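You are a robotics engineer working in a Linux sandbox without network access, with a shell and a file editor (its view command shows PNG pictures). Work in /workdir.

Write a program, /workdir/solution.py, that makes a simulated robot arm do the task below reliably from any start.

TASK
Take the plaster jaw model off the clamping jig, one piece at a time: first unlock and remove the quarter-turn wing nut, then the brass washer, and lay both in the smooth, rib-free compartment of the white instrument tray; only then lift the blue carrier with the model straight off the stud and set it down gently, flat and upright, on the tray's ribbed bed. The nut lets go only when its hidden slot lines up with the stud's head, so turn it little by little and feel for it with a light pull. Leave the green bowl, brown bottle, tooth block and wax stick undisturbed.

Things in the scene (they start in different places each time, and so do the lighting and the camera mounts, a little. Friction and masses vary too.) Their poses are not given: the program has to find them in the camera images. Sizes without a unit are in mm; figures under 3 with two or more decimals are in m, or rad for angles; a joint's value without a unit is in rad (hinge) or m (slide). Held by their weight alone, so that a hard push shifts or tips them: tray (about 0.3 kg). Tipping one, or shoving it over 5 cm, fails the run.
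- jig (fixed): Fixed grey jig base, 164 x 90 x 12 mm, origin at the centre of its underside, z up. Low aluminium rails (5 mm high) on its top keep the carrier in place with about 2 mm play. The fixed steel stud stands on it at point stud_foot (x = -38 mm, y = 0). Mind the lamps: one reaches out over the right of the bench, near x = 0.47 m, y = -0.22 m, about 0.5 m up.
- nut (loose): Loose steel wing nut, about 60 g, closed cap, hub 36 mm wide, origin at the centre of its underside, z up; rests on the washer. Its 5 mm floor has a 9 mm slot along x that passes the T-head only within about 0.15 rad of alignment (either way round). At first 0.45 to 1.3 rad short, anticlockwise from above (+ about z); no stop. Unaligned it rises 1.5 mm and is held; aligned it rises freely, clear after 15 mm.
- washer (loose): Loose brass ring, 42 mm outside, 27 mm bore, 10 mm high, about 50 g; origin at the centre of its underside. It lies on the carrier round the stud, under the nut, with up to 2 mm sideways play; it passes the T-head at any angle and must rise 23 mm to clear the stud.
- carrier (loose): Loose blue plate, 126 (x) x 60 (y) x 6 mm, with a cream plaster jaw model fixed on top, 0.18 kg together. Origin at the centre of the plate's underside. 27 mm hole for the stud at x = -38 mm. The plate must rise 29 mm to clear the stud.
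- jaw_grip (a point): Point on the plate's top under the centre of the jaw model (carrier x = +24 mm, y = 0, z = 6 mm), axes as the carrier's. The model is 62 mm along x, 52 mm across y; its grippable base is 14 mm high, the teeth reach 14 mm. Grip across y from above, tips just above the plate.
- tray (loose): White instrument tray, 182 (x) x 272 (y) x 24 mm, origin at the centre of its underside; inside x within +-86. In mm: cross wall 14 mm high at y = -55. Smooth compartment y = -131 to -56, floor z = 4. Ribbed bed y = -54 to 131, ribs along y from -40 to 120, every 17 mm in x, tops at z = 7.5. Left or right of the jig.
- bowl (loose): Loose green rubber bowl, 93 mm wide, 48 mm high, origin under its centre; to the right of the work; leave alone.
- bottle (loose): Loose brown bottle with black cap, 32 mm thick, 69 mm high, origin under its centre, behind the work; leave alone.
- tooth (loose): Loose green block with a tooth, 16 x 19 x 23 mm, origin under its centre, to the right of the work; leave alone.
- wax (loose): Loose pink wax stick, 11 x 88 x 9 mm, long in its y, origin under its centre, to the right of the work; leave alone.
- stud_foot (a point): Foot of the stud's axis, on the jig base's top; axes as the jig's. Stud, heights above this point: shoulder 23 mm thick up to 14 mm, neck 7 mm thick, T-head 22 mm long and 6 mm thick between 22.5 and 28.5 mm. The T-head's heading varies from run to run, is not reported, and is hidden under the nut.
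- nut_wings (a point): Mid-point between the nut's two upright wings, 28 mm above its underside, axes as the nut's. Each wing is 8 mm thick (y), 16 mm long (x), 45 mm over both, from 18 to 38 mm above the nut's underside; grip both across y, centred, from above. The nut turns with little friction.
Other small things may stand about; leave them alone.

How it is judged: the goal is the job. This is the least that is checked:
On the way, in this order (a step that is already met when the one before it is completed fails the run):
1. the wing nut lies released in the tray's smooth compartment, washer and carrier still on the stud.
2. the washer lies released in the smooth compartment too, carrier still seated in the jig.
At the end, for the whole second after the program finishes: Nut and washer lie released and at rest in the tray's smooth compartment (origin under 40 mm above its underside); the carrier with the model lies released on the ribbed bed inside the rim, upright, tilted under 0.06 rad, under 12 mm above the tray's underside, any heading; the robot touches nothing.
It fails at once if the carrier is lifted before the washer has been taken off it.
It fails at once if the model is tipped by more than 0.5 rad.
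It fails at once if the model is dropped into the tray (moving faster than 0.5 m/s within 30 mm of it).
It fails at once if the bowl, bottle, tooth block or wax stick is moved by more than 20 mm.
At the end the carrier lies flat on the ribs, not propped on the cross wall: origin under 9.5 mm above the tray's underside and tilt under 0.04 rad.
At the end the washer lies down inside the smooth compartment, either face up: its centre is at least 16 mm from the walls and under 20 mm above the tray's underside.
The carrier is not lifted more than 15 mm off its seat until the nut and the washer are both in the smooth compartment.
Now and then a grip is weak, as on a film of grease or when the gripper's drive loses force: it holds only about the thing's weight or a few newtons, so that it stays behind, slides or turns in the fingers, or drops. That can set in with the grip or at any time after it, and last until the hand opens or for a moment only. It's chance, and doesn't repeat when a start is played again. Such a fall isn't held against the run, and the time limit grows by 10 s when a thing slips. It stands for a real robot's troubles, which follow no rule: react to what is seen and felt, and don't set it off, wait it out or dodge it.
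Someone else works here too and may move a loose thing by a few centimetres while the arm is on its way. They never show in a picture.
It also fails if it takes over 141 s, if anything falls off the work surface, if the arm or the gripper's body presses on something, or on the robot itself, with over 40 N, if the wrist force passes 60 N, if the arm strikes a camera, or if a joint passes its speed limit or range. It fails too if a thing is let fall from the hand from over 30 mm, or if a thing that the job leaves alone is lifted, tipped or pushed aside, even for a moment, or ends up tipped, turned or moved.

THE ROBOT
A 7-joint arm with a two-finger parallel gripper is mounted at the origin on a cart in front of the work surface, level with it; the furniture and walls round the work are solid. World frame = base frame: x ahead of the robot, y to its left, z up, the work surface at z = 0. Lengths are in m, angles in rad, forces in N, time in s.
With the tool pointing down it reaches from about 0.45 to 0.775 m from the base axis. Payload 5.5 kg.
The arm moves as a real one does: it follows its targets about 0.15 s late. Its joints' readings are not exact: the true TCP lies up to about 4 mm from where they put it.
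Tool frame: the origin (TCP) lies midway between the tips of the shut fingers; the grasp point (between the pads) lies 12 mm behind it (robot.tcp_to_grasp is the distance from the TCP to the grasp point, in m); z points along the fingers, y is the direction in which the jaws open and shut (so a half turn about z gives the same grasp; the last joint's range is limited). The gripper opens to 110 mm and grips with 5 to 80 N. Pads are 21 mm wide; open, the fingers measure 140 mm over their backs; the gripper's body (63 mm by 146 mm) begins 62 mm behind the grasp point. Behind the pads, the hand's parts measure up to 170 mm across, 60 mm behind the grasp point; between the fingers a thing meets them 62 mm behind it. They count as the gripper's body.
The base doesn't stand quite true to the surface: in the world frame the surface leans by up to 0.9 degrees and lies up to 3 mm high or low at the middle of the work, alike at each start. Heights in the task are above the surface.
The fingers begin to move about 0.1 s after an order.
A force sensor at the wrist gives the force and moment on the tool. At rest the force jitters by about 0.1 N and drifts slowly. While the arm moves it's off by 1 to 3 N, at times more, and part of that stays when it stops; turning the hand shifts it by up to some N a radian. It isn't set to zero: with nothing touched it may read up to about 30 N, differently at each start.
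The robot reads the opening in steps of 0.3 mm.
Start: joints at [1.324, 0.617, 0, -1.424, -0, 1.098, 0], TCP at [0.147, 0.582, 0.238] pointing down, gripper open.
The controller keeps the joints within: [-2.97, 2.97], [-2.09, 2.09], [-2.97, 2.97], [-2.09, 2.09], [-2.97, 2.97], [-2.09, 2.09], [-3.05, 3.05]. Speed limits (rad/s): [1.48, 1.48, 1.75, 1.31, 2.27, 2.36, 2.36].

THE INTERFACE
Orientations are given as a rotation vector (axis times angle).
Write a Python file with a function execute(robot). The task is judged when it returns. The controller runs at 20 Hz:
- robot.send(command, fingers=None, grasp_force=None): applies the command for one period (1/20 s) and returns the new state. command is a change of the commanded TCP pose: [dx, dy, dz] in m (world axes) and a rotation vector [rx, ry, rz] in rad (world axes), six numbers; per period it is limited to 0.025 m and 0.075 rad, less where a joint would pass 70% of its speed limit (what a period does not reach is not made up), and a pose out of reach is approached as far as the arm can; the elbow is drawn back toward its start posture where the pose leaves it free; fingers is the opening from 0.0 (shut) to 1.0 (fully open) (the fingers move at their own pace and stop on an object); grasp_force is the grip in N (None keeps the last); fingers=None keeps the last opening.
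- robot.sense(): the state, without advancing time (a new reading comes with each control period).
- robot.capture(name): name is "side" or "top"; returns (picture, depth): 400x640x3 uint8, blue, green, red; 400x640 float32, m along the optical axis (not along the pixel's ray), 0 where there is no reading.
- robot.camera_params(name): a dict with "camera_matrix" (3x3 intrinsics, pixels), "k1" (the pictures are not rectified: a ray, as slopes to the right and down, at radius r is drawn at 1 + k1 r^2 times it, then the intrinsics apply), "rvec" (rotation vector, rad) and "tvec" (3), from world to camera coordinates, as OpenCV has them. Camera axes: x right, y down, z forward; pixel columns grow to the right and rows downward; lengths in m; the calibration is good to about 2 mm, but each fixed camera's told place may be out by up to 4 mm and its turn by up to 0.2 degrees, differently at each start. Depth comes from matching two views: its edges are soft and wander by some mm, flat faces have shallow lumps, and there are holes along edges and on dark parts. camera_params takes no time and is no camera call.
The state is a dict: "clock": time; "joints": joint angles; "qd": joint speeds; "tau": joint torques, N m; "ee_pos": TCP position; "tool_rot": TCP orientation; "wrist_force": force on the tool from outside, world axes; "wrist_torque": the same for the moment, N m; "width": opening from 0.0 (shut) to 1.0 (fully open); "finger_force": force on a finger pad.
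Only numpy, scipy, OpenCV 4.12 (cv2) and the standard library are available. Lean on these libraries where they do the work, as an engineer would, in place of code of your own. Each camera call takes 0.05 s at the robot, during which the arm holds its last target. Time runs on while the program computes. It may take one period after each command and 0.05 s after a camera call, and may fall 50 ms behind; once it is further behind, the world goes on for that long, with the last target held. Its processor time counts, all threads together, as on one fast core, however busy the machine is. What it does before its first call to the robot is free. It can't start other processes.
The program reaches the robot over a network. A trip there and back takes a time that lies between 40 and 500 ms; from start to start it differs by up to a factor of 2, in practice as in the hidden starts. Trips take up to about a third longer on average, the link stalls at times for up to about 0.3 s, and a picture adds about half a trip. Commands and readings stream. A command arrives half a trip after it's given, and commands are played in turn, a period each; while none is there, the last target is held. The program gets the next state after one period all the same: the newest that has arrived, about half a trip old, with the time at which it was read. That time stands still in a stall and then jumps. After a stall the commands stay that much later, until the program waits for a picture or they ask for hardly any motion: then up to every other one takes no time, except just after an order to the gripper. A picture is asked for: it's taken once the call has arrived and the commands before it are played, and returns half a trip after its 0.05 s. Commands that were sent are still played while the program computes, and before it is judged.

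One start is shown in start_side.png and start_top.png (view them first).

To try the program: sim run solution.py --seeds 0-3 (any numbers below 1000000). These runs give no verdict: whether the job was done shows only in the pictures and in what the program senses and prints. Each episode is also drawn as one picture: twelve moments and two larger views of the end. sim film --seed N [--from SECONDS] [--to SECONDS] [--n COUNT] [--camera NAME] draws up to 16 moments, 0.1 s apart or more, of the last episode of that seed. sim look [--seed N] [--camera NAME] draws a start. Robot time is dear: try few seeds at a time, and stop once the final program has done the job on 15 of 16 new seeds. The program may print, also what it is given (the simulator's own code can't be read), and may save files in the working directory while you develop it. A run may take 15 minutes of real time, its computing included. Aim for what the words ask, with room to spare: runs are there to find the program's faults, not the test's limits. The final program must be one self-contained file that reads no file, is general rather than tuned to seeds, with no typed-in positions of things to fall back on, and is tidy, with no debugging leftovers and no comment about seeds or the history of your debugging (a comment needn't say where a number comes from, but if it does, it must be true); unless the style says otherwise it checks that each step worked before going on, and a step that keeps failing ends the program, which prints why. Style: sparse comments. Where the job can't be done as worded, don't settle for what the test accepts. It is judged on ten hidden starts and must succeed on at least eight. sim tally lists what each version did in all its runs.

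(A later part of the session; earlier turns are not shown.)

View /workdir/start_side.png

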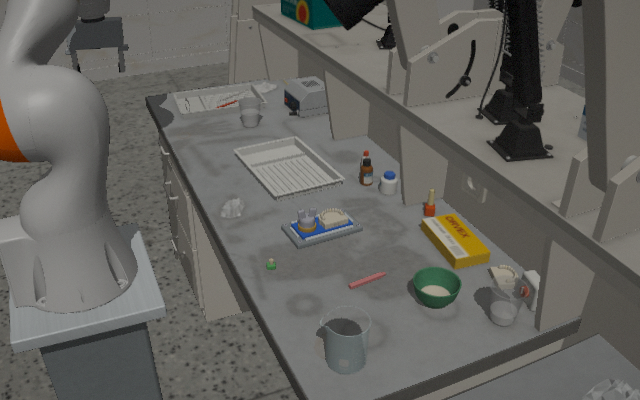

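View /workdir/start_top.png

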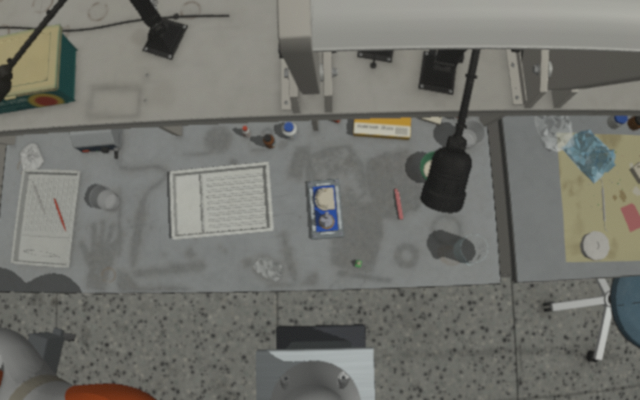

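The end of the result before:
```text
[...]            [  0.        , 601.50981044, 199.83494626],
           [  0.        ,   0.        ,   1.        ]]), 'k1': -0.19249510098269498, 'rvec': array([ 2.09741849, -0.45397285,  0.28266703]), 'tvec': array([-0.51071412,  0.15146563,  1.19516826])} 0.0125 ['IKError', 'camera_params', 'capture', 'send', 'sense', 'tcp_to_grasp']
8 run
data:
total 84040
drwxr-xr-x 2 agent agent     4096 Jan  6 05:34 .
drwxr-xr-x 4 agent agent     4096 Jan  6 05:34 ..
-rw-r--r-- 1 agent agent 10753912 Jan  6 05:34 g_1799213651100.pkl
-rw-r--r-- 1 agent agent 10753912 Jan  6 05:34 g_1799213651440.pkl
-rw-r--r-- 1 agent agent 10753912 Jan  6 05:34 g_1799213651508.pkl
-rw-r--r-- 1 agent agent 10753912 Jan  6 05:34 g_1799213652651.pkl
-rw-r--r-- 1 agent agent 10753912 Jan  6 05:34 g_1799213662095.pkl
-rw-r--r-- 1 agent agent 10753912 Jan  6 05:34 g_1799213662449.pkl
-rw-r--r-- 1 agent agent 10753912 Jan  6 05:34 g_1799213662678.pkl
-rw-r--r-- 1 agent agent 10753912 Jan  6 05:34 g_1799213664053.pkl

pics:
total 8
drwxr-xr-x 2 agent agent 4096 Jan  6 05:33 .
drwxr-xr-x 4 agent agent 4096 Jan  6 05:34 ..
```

```bash
cd /workdir; cat > view.py <<'E'
import numpy as np, pickle, glob, cv2
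fs=sorted(glob.glob('data/g_*.pkl'))
D=[pickle.load(open(f,'rb')) for f in fs]
cv2.imwrite('a.png',np.vstack([np.hstack([cv2.resize(d['top'][0][0][90:310,110:530],None,fx=2,fy=2,interpolation=cv2.INTER_CUBIC) for d in D[i:i+2]]) for i in range(0,8,2)]))
cv2.imwrite('b.png',np.vstack([np.hstack([cv2.resize(d['side'][0][0][110:380,130:550],None,fx=2,fy=2,interpolation=cv2.INTER_CUBIC) for d in D[i:i+2]]) for i in range(0,8,2)]))
for d in D:
    for n in ('top','side'):
        p=d[n+'_p'];R=cv2.Rodrigues(p['rvec'])[0];print(n,-R.T@p['tvec'],end=' ')
    print(d['state']['wrist_force'])
E
python3 view.py; python3 -c "import matplotlib"
```

View /workdir/a.png

View /workdir/b.png

```text
top [ 0.31237507 -0.01424774  1.35431618] side [ 0.06537368 -1.02590224  0.80650606] [  1.95883487 -12.15966344  -5.55821572]
top [ 0.31241262 -0.02104653  1.37639054] side [ 0.04749141 -1.0356651   0.79775664] [ 6.04128646 -0.08454151  0.44649803]
top [ 0.31012987 -0.00276129  1.35704904] side [ 0.04780983 -1.03143454  0.78365039] [  6.61618542  12.86957105 -21.56630754]
top [ 0.2969372  -0.02042806  1.38106845] side [ 0.06989093 -1.03226288  0.80132388] [ -0.49330486  -4.7234314  -18.47854144]
top [ 0.29665344 -0.03404141  1.38099213] side [ 0.05151538 -1.03804233  0.80638711] [-6.78118017 17.07754197  1.91371177]
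top [ 0.28798966 -0.0148127   1.38125944] side [ 0.07740511 -1.0361205   0.79140373] [  3.00873344 -15.16038602  -2.94126689]
top [ 0.31415089 -0.01578722  1.35180725] side [ 0.05448403 -1.02393596  0.80700156] [-14.96707311  -1.19700721  -4.55881931]
top [ 0.31419154 -0.00432135  1.35037195] side [ 0.05008798 -1.05166347  0.77697688] [  3.57950194 -12.0029292    1.34733142]
Traceback (most recent call last):
  File "<string>", line 1, in <module>
    import matplotlib
ModuleNotFoundError: No module named 'matplotlib'
```

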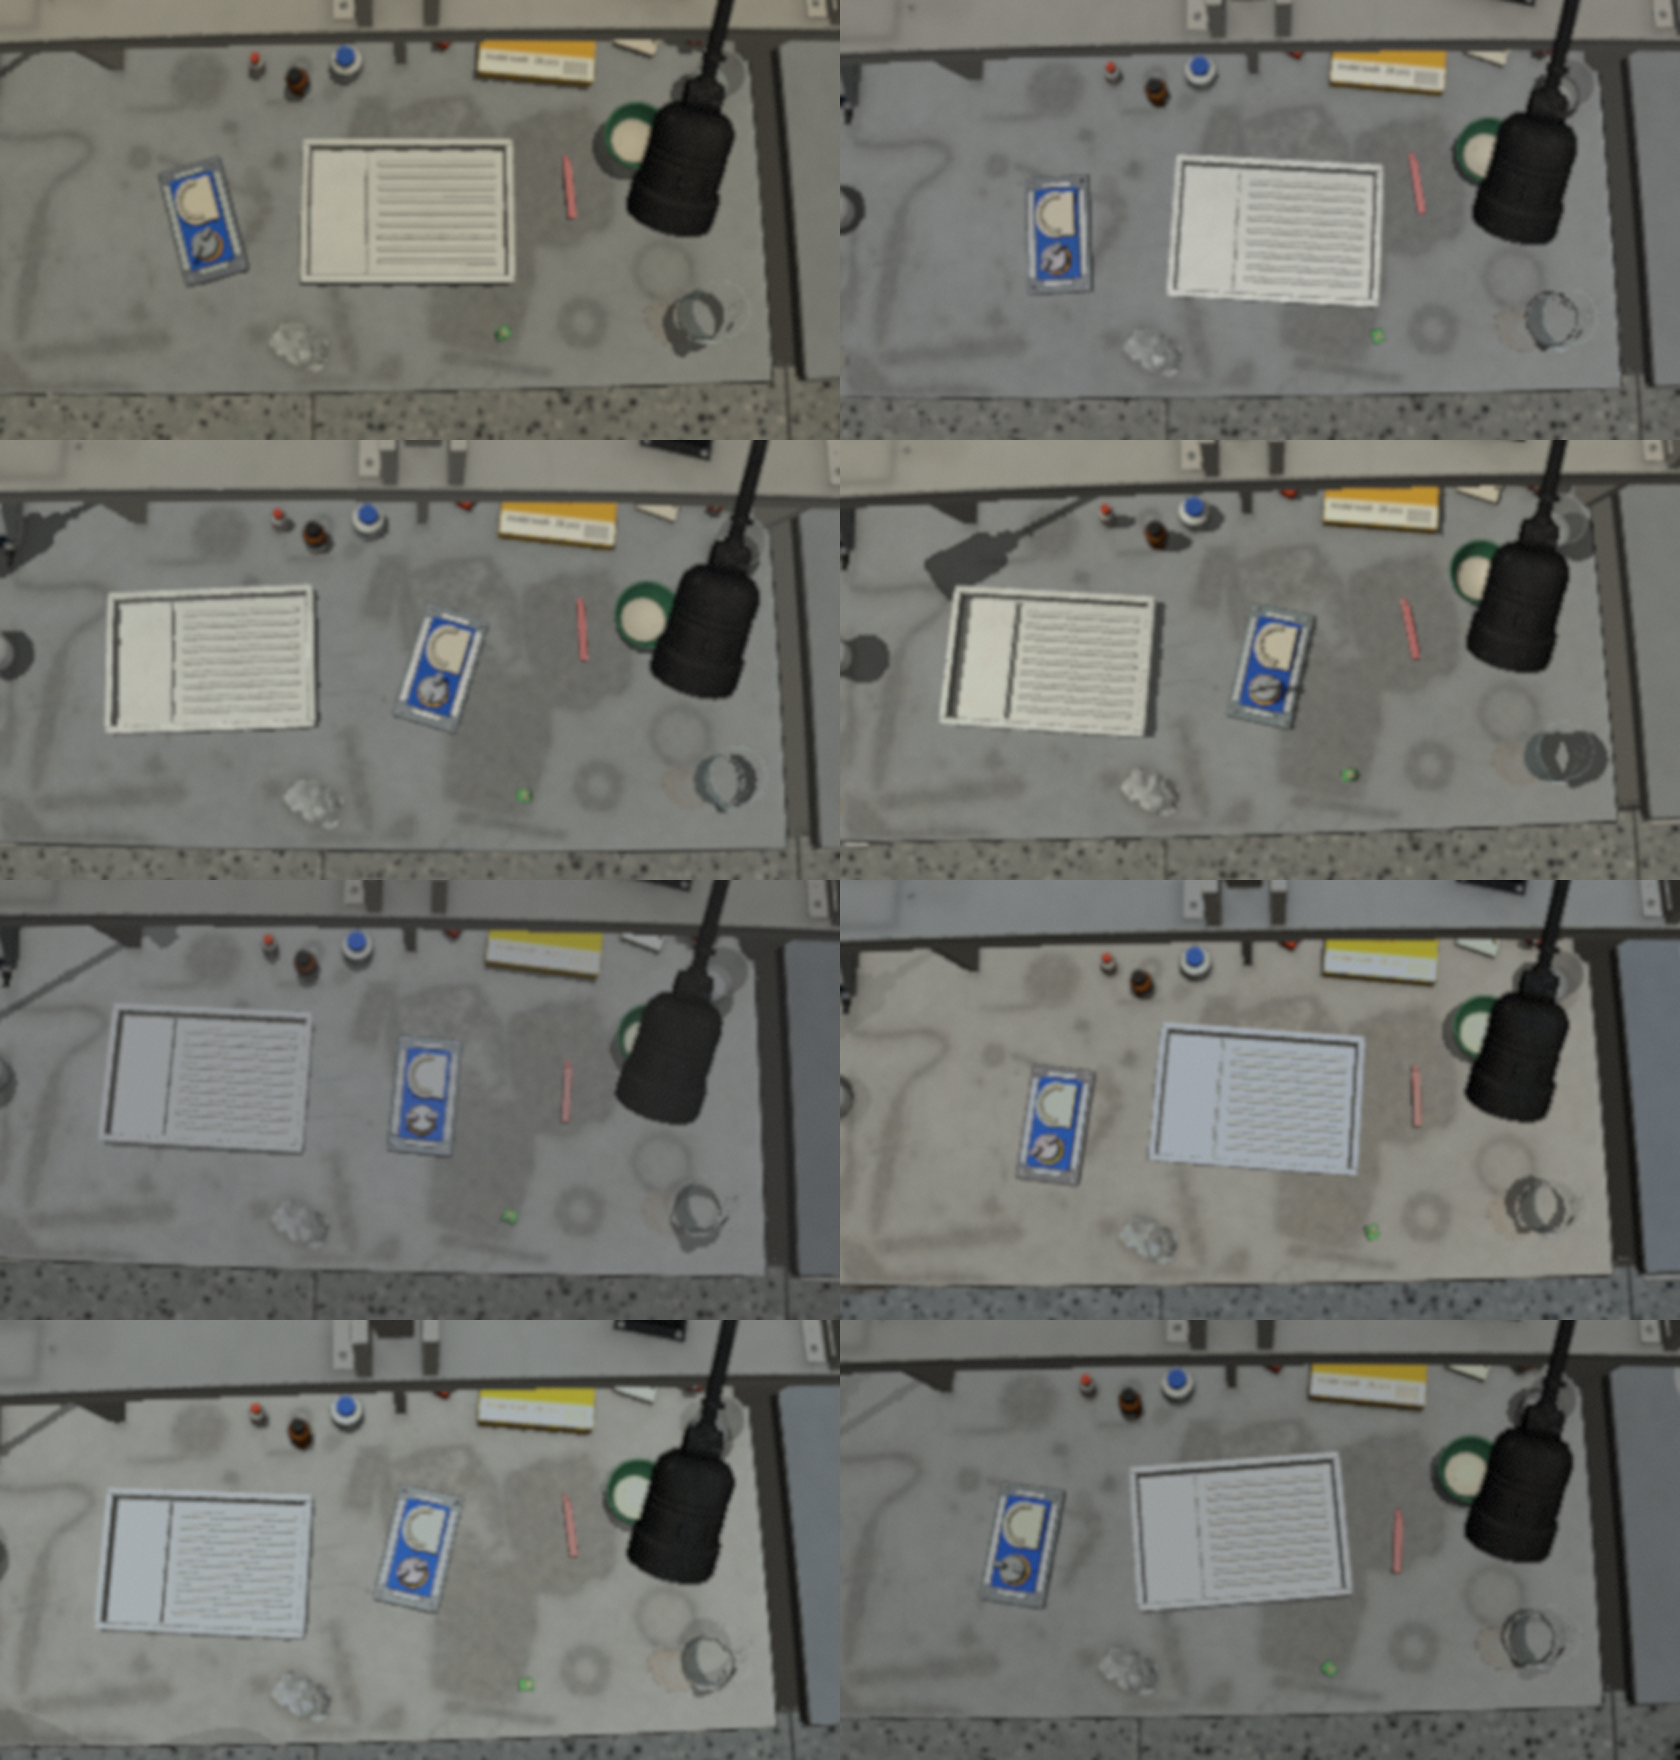

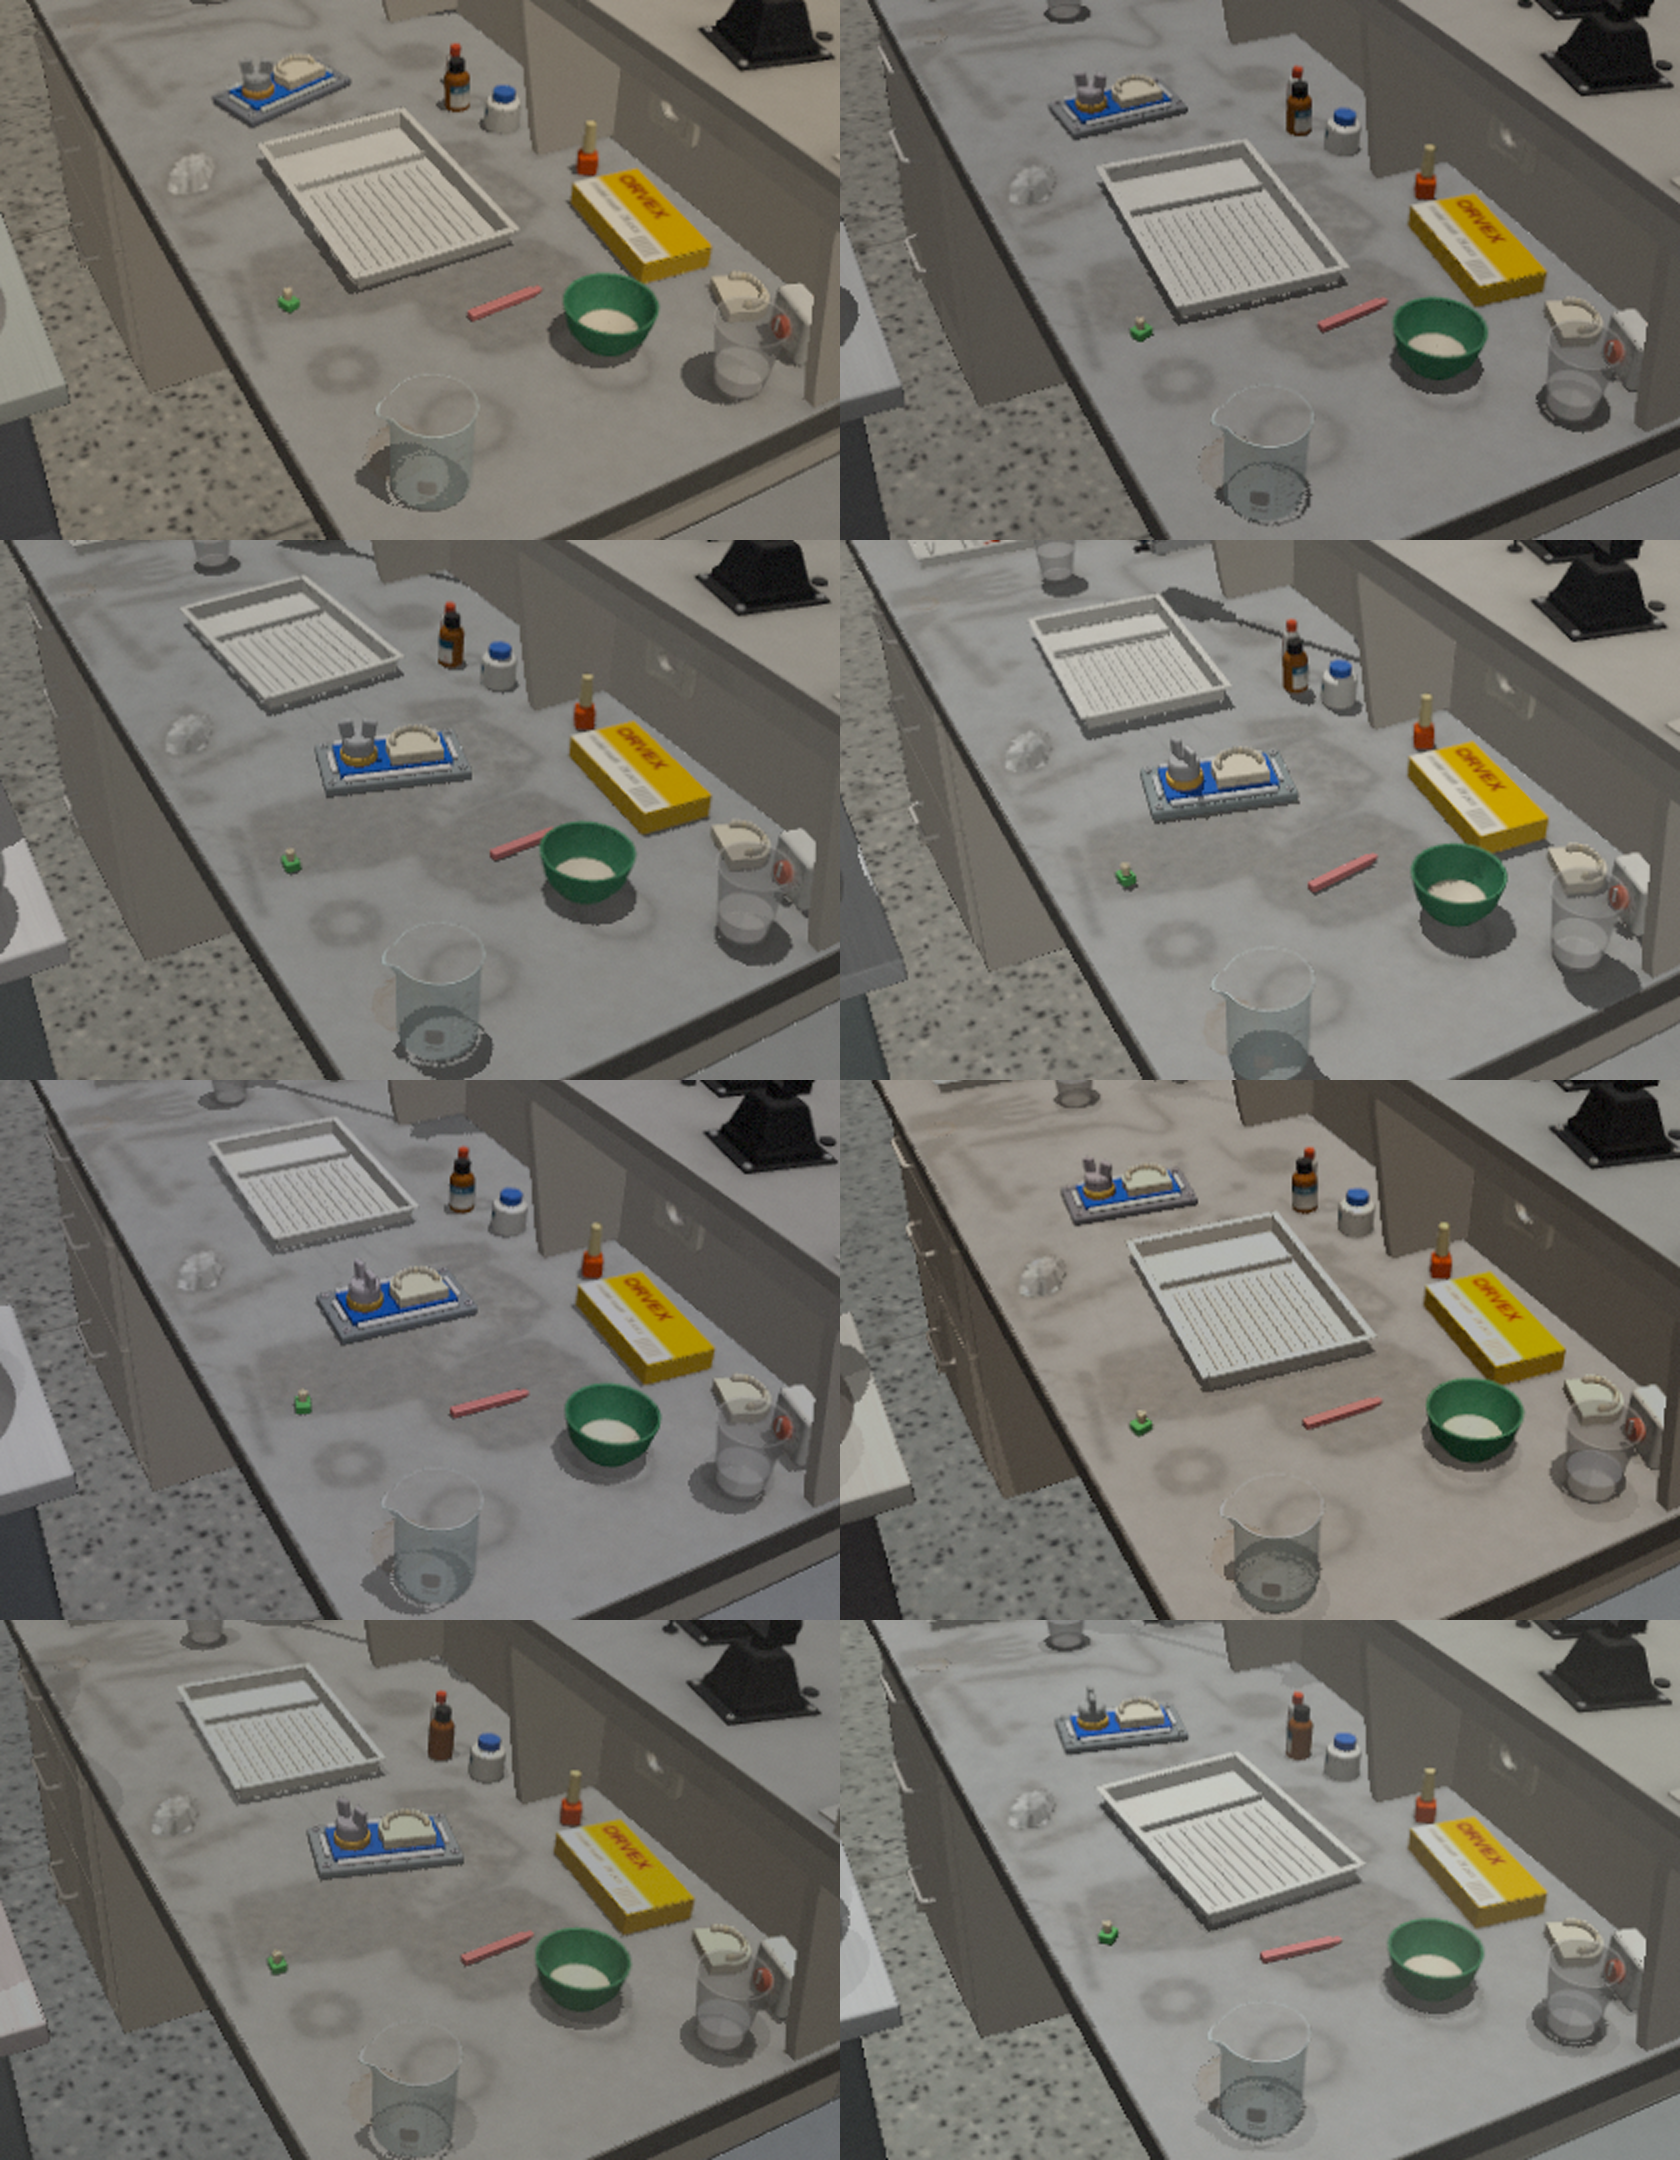

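```bash
cd /workdir; cat > common.py <<'E'
import numpy as np, pickle, glob, cv2
fs=sorted(glob.glob('data/g_*.pkl'))
D=[pickle.load(open(f,'rb')) for f in fs]
def cloud(p,dep):
    u,v=np.meshgrid(np.arange(640.),np.arange(400.))
    r=cv2.undistortPointsIter(np.stack([u,v],-1).reshape(-1,1,2),p['camera_matrix'],np.array([p['k1'],0,0,0]),None,None,(3,20,1e-9)).reshape(400,640,2)
    R=cv2.Rodrigues(p['rvec'])[0]
    P=np.dstack([r,np.ones((400,640))])*dep[...,None]
    W=(P-p['tvec'])@R
    W[dep==0]=np.nan
    return W
def col(z,lo,hi):
    c=cv2.applyColorMap(np.uint8(np.clip((np.nan_to_num(z)-lo)/(hi-lo),0,1)*255),cv2.COLORMAP_TURBO);c[np.isnan(z)]=0;return c
E
cat > view.py <<'E'
from common import *
rows=[]
for d in D[:4]:
    r=[]
    for n,s in(('top',np.s_[100:300,130:450]),('side',np.s_[110:310,160:480])):
        W=cloud(d[n+'_p'],d[n][0][1]); r.append(cv2.resize(col(W[s][...,2],-.01,.05),None,fx=2.5,fy=2.5,interpolation=0))
        a,b=d[n][0][1][s],d[n][1][1][s];m=(a>0)&(b>0);print(np.median(abs(a-b)[m]),np.std(d[n][0][0].astype(float)-d[n][1][0]))
    rows.append(np.hstack(r))
cv2.imwrite('a.png',np.vstack(rows))
rows=[]
for d in D:
    r=[]
    for n in ('top','side'):
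        im=np.mean([c[0] for c in d[n]],0).astype(np.uint8);W=cloud(d[n+'_p'],d[n][0][1])
        h=cv2.cvtColor(im,cv2.COLOR_BGR2HSV);m=(h[...,0]>100)&(h[...,0]<120)&(h[...,1]>140)&(W[...,2]<.03)&(W[...,0]<.72)&(abs(W[...,1])<.3)&(W[...,2]>0)
        v,u=np.nonzero(m);u=int(np.median(u));v=int(np.median(v))
        s=np.s_[v-35:v+35,u-35:u+35] if n=='top' else np.s_[v-40:v+30,u-35:u+35]
        r+=[cv2.resize(cv2.convertScaleAbs(im[s],alpha=1.3),None,fx=6,fy=6,interpolation=cv2.INTER_CUBIC),cv2.resize(col(W[s][...,2],-.0,.07),None,fx=6,fy=6,interpolation=0)]
    rows.append(np.hstack(r))
cv2.imwrite('b.png',np.vstack(rows[:4]));cv2.imwrite('c.png',np.vstack(rows[4:]))
E
python3 view.py
```

View /workdir/a.png

View /workdir/b.png

View /workdir/c.png

```text
0.0032097697 1.1170699862437745
0.0042409897 2.0721021382045994
0.0032331944 1.1130947684916104
0.004311681 2.302924582245458
0.003164053 1.0971700743911519
0.004069805 2.158556736169204
0.0033051372 1.112667211116096
0.00422889 2.050453948028345
```

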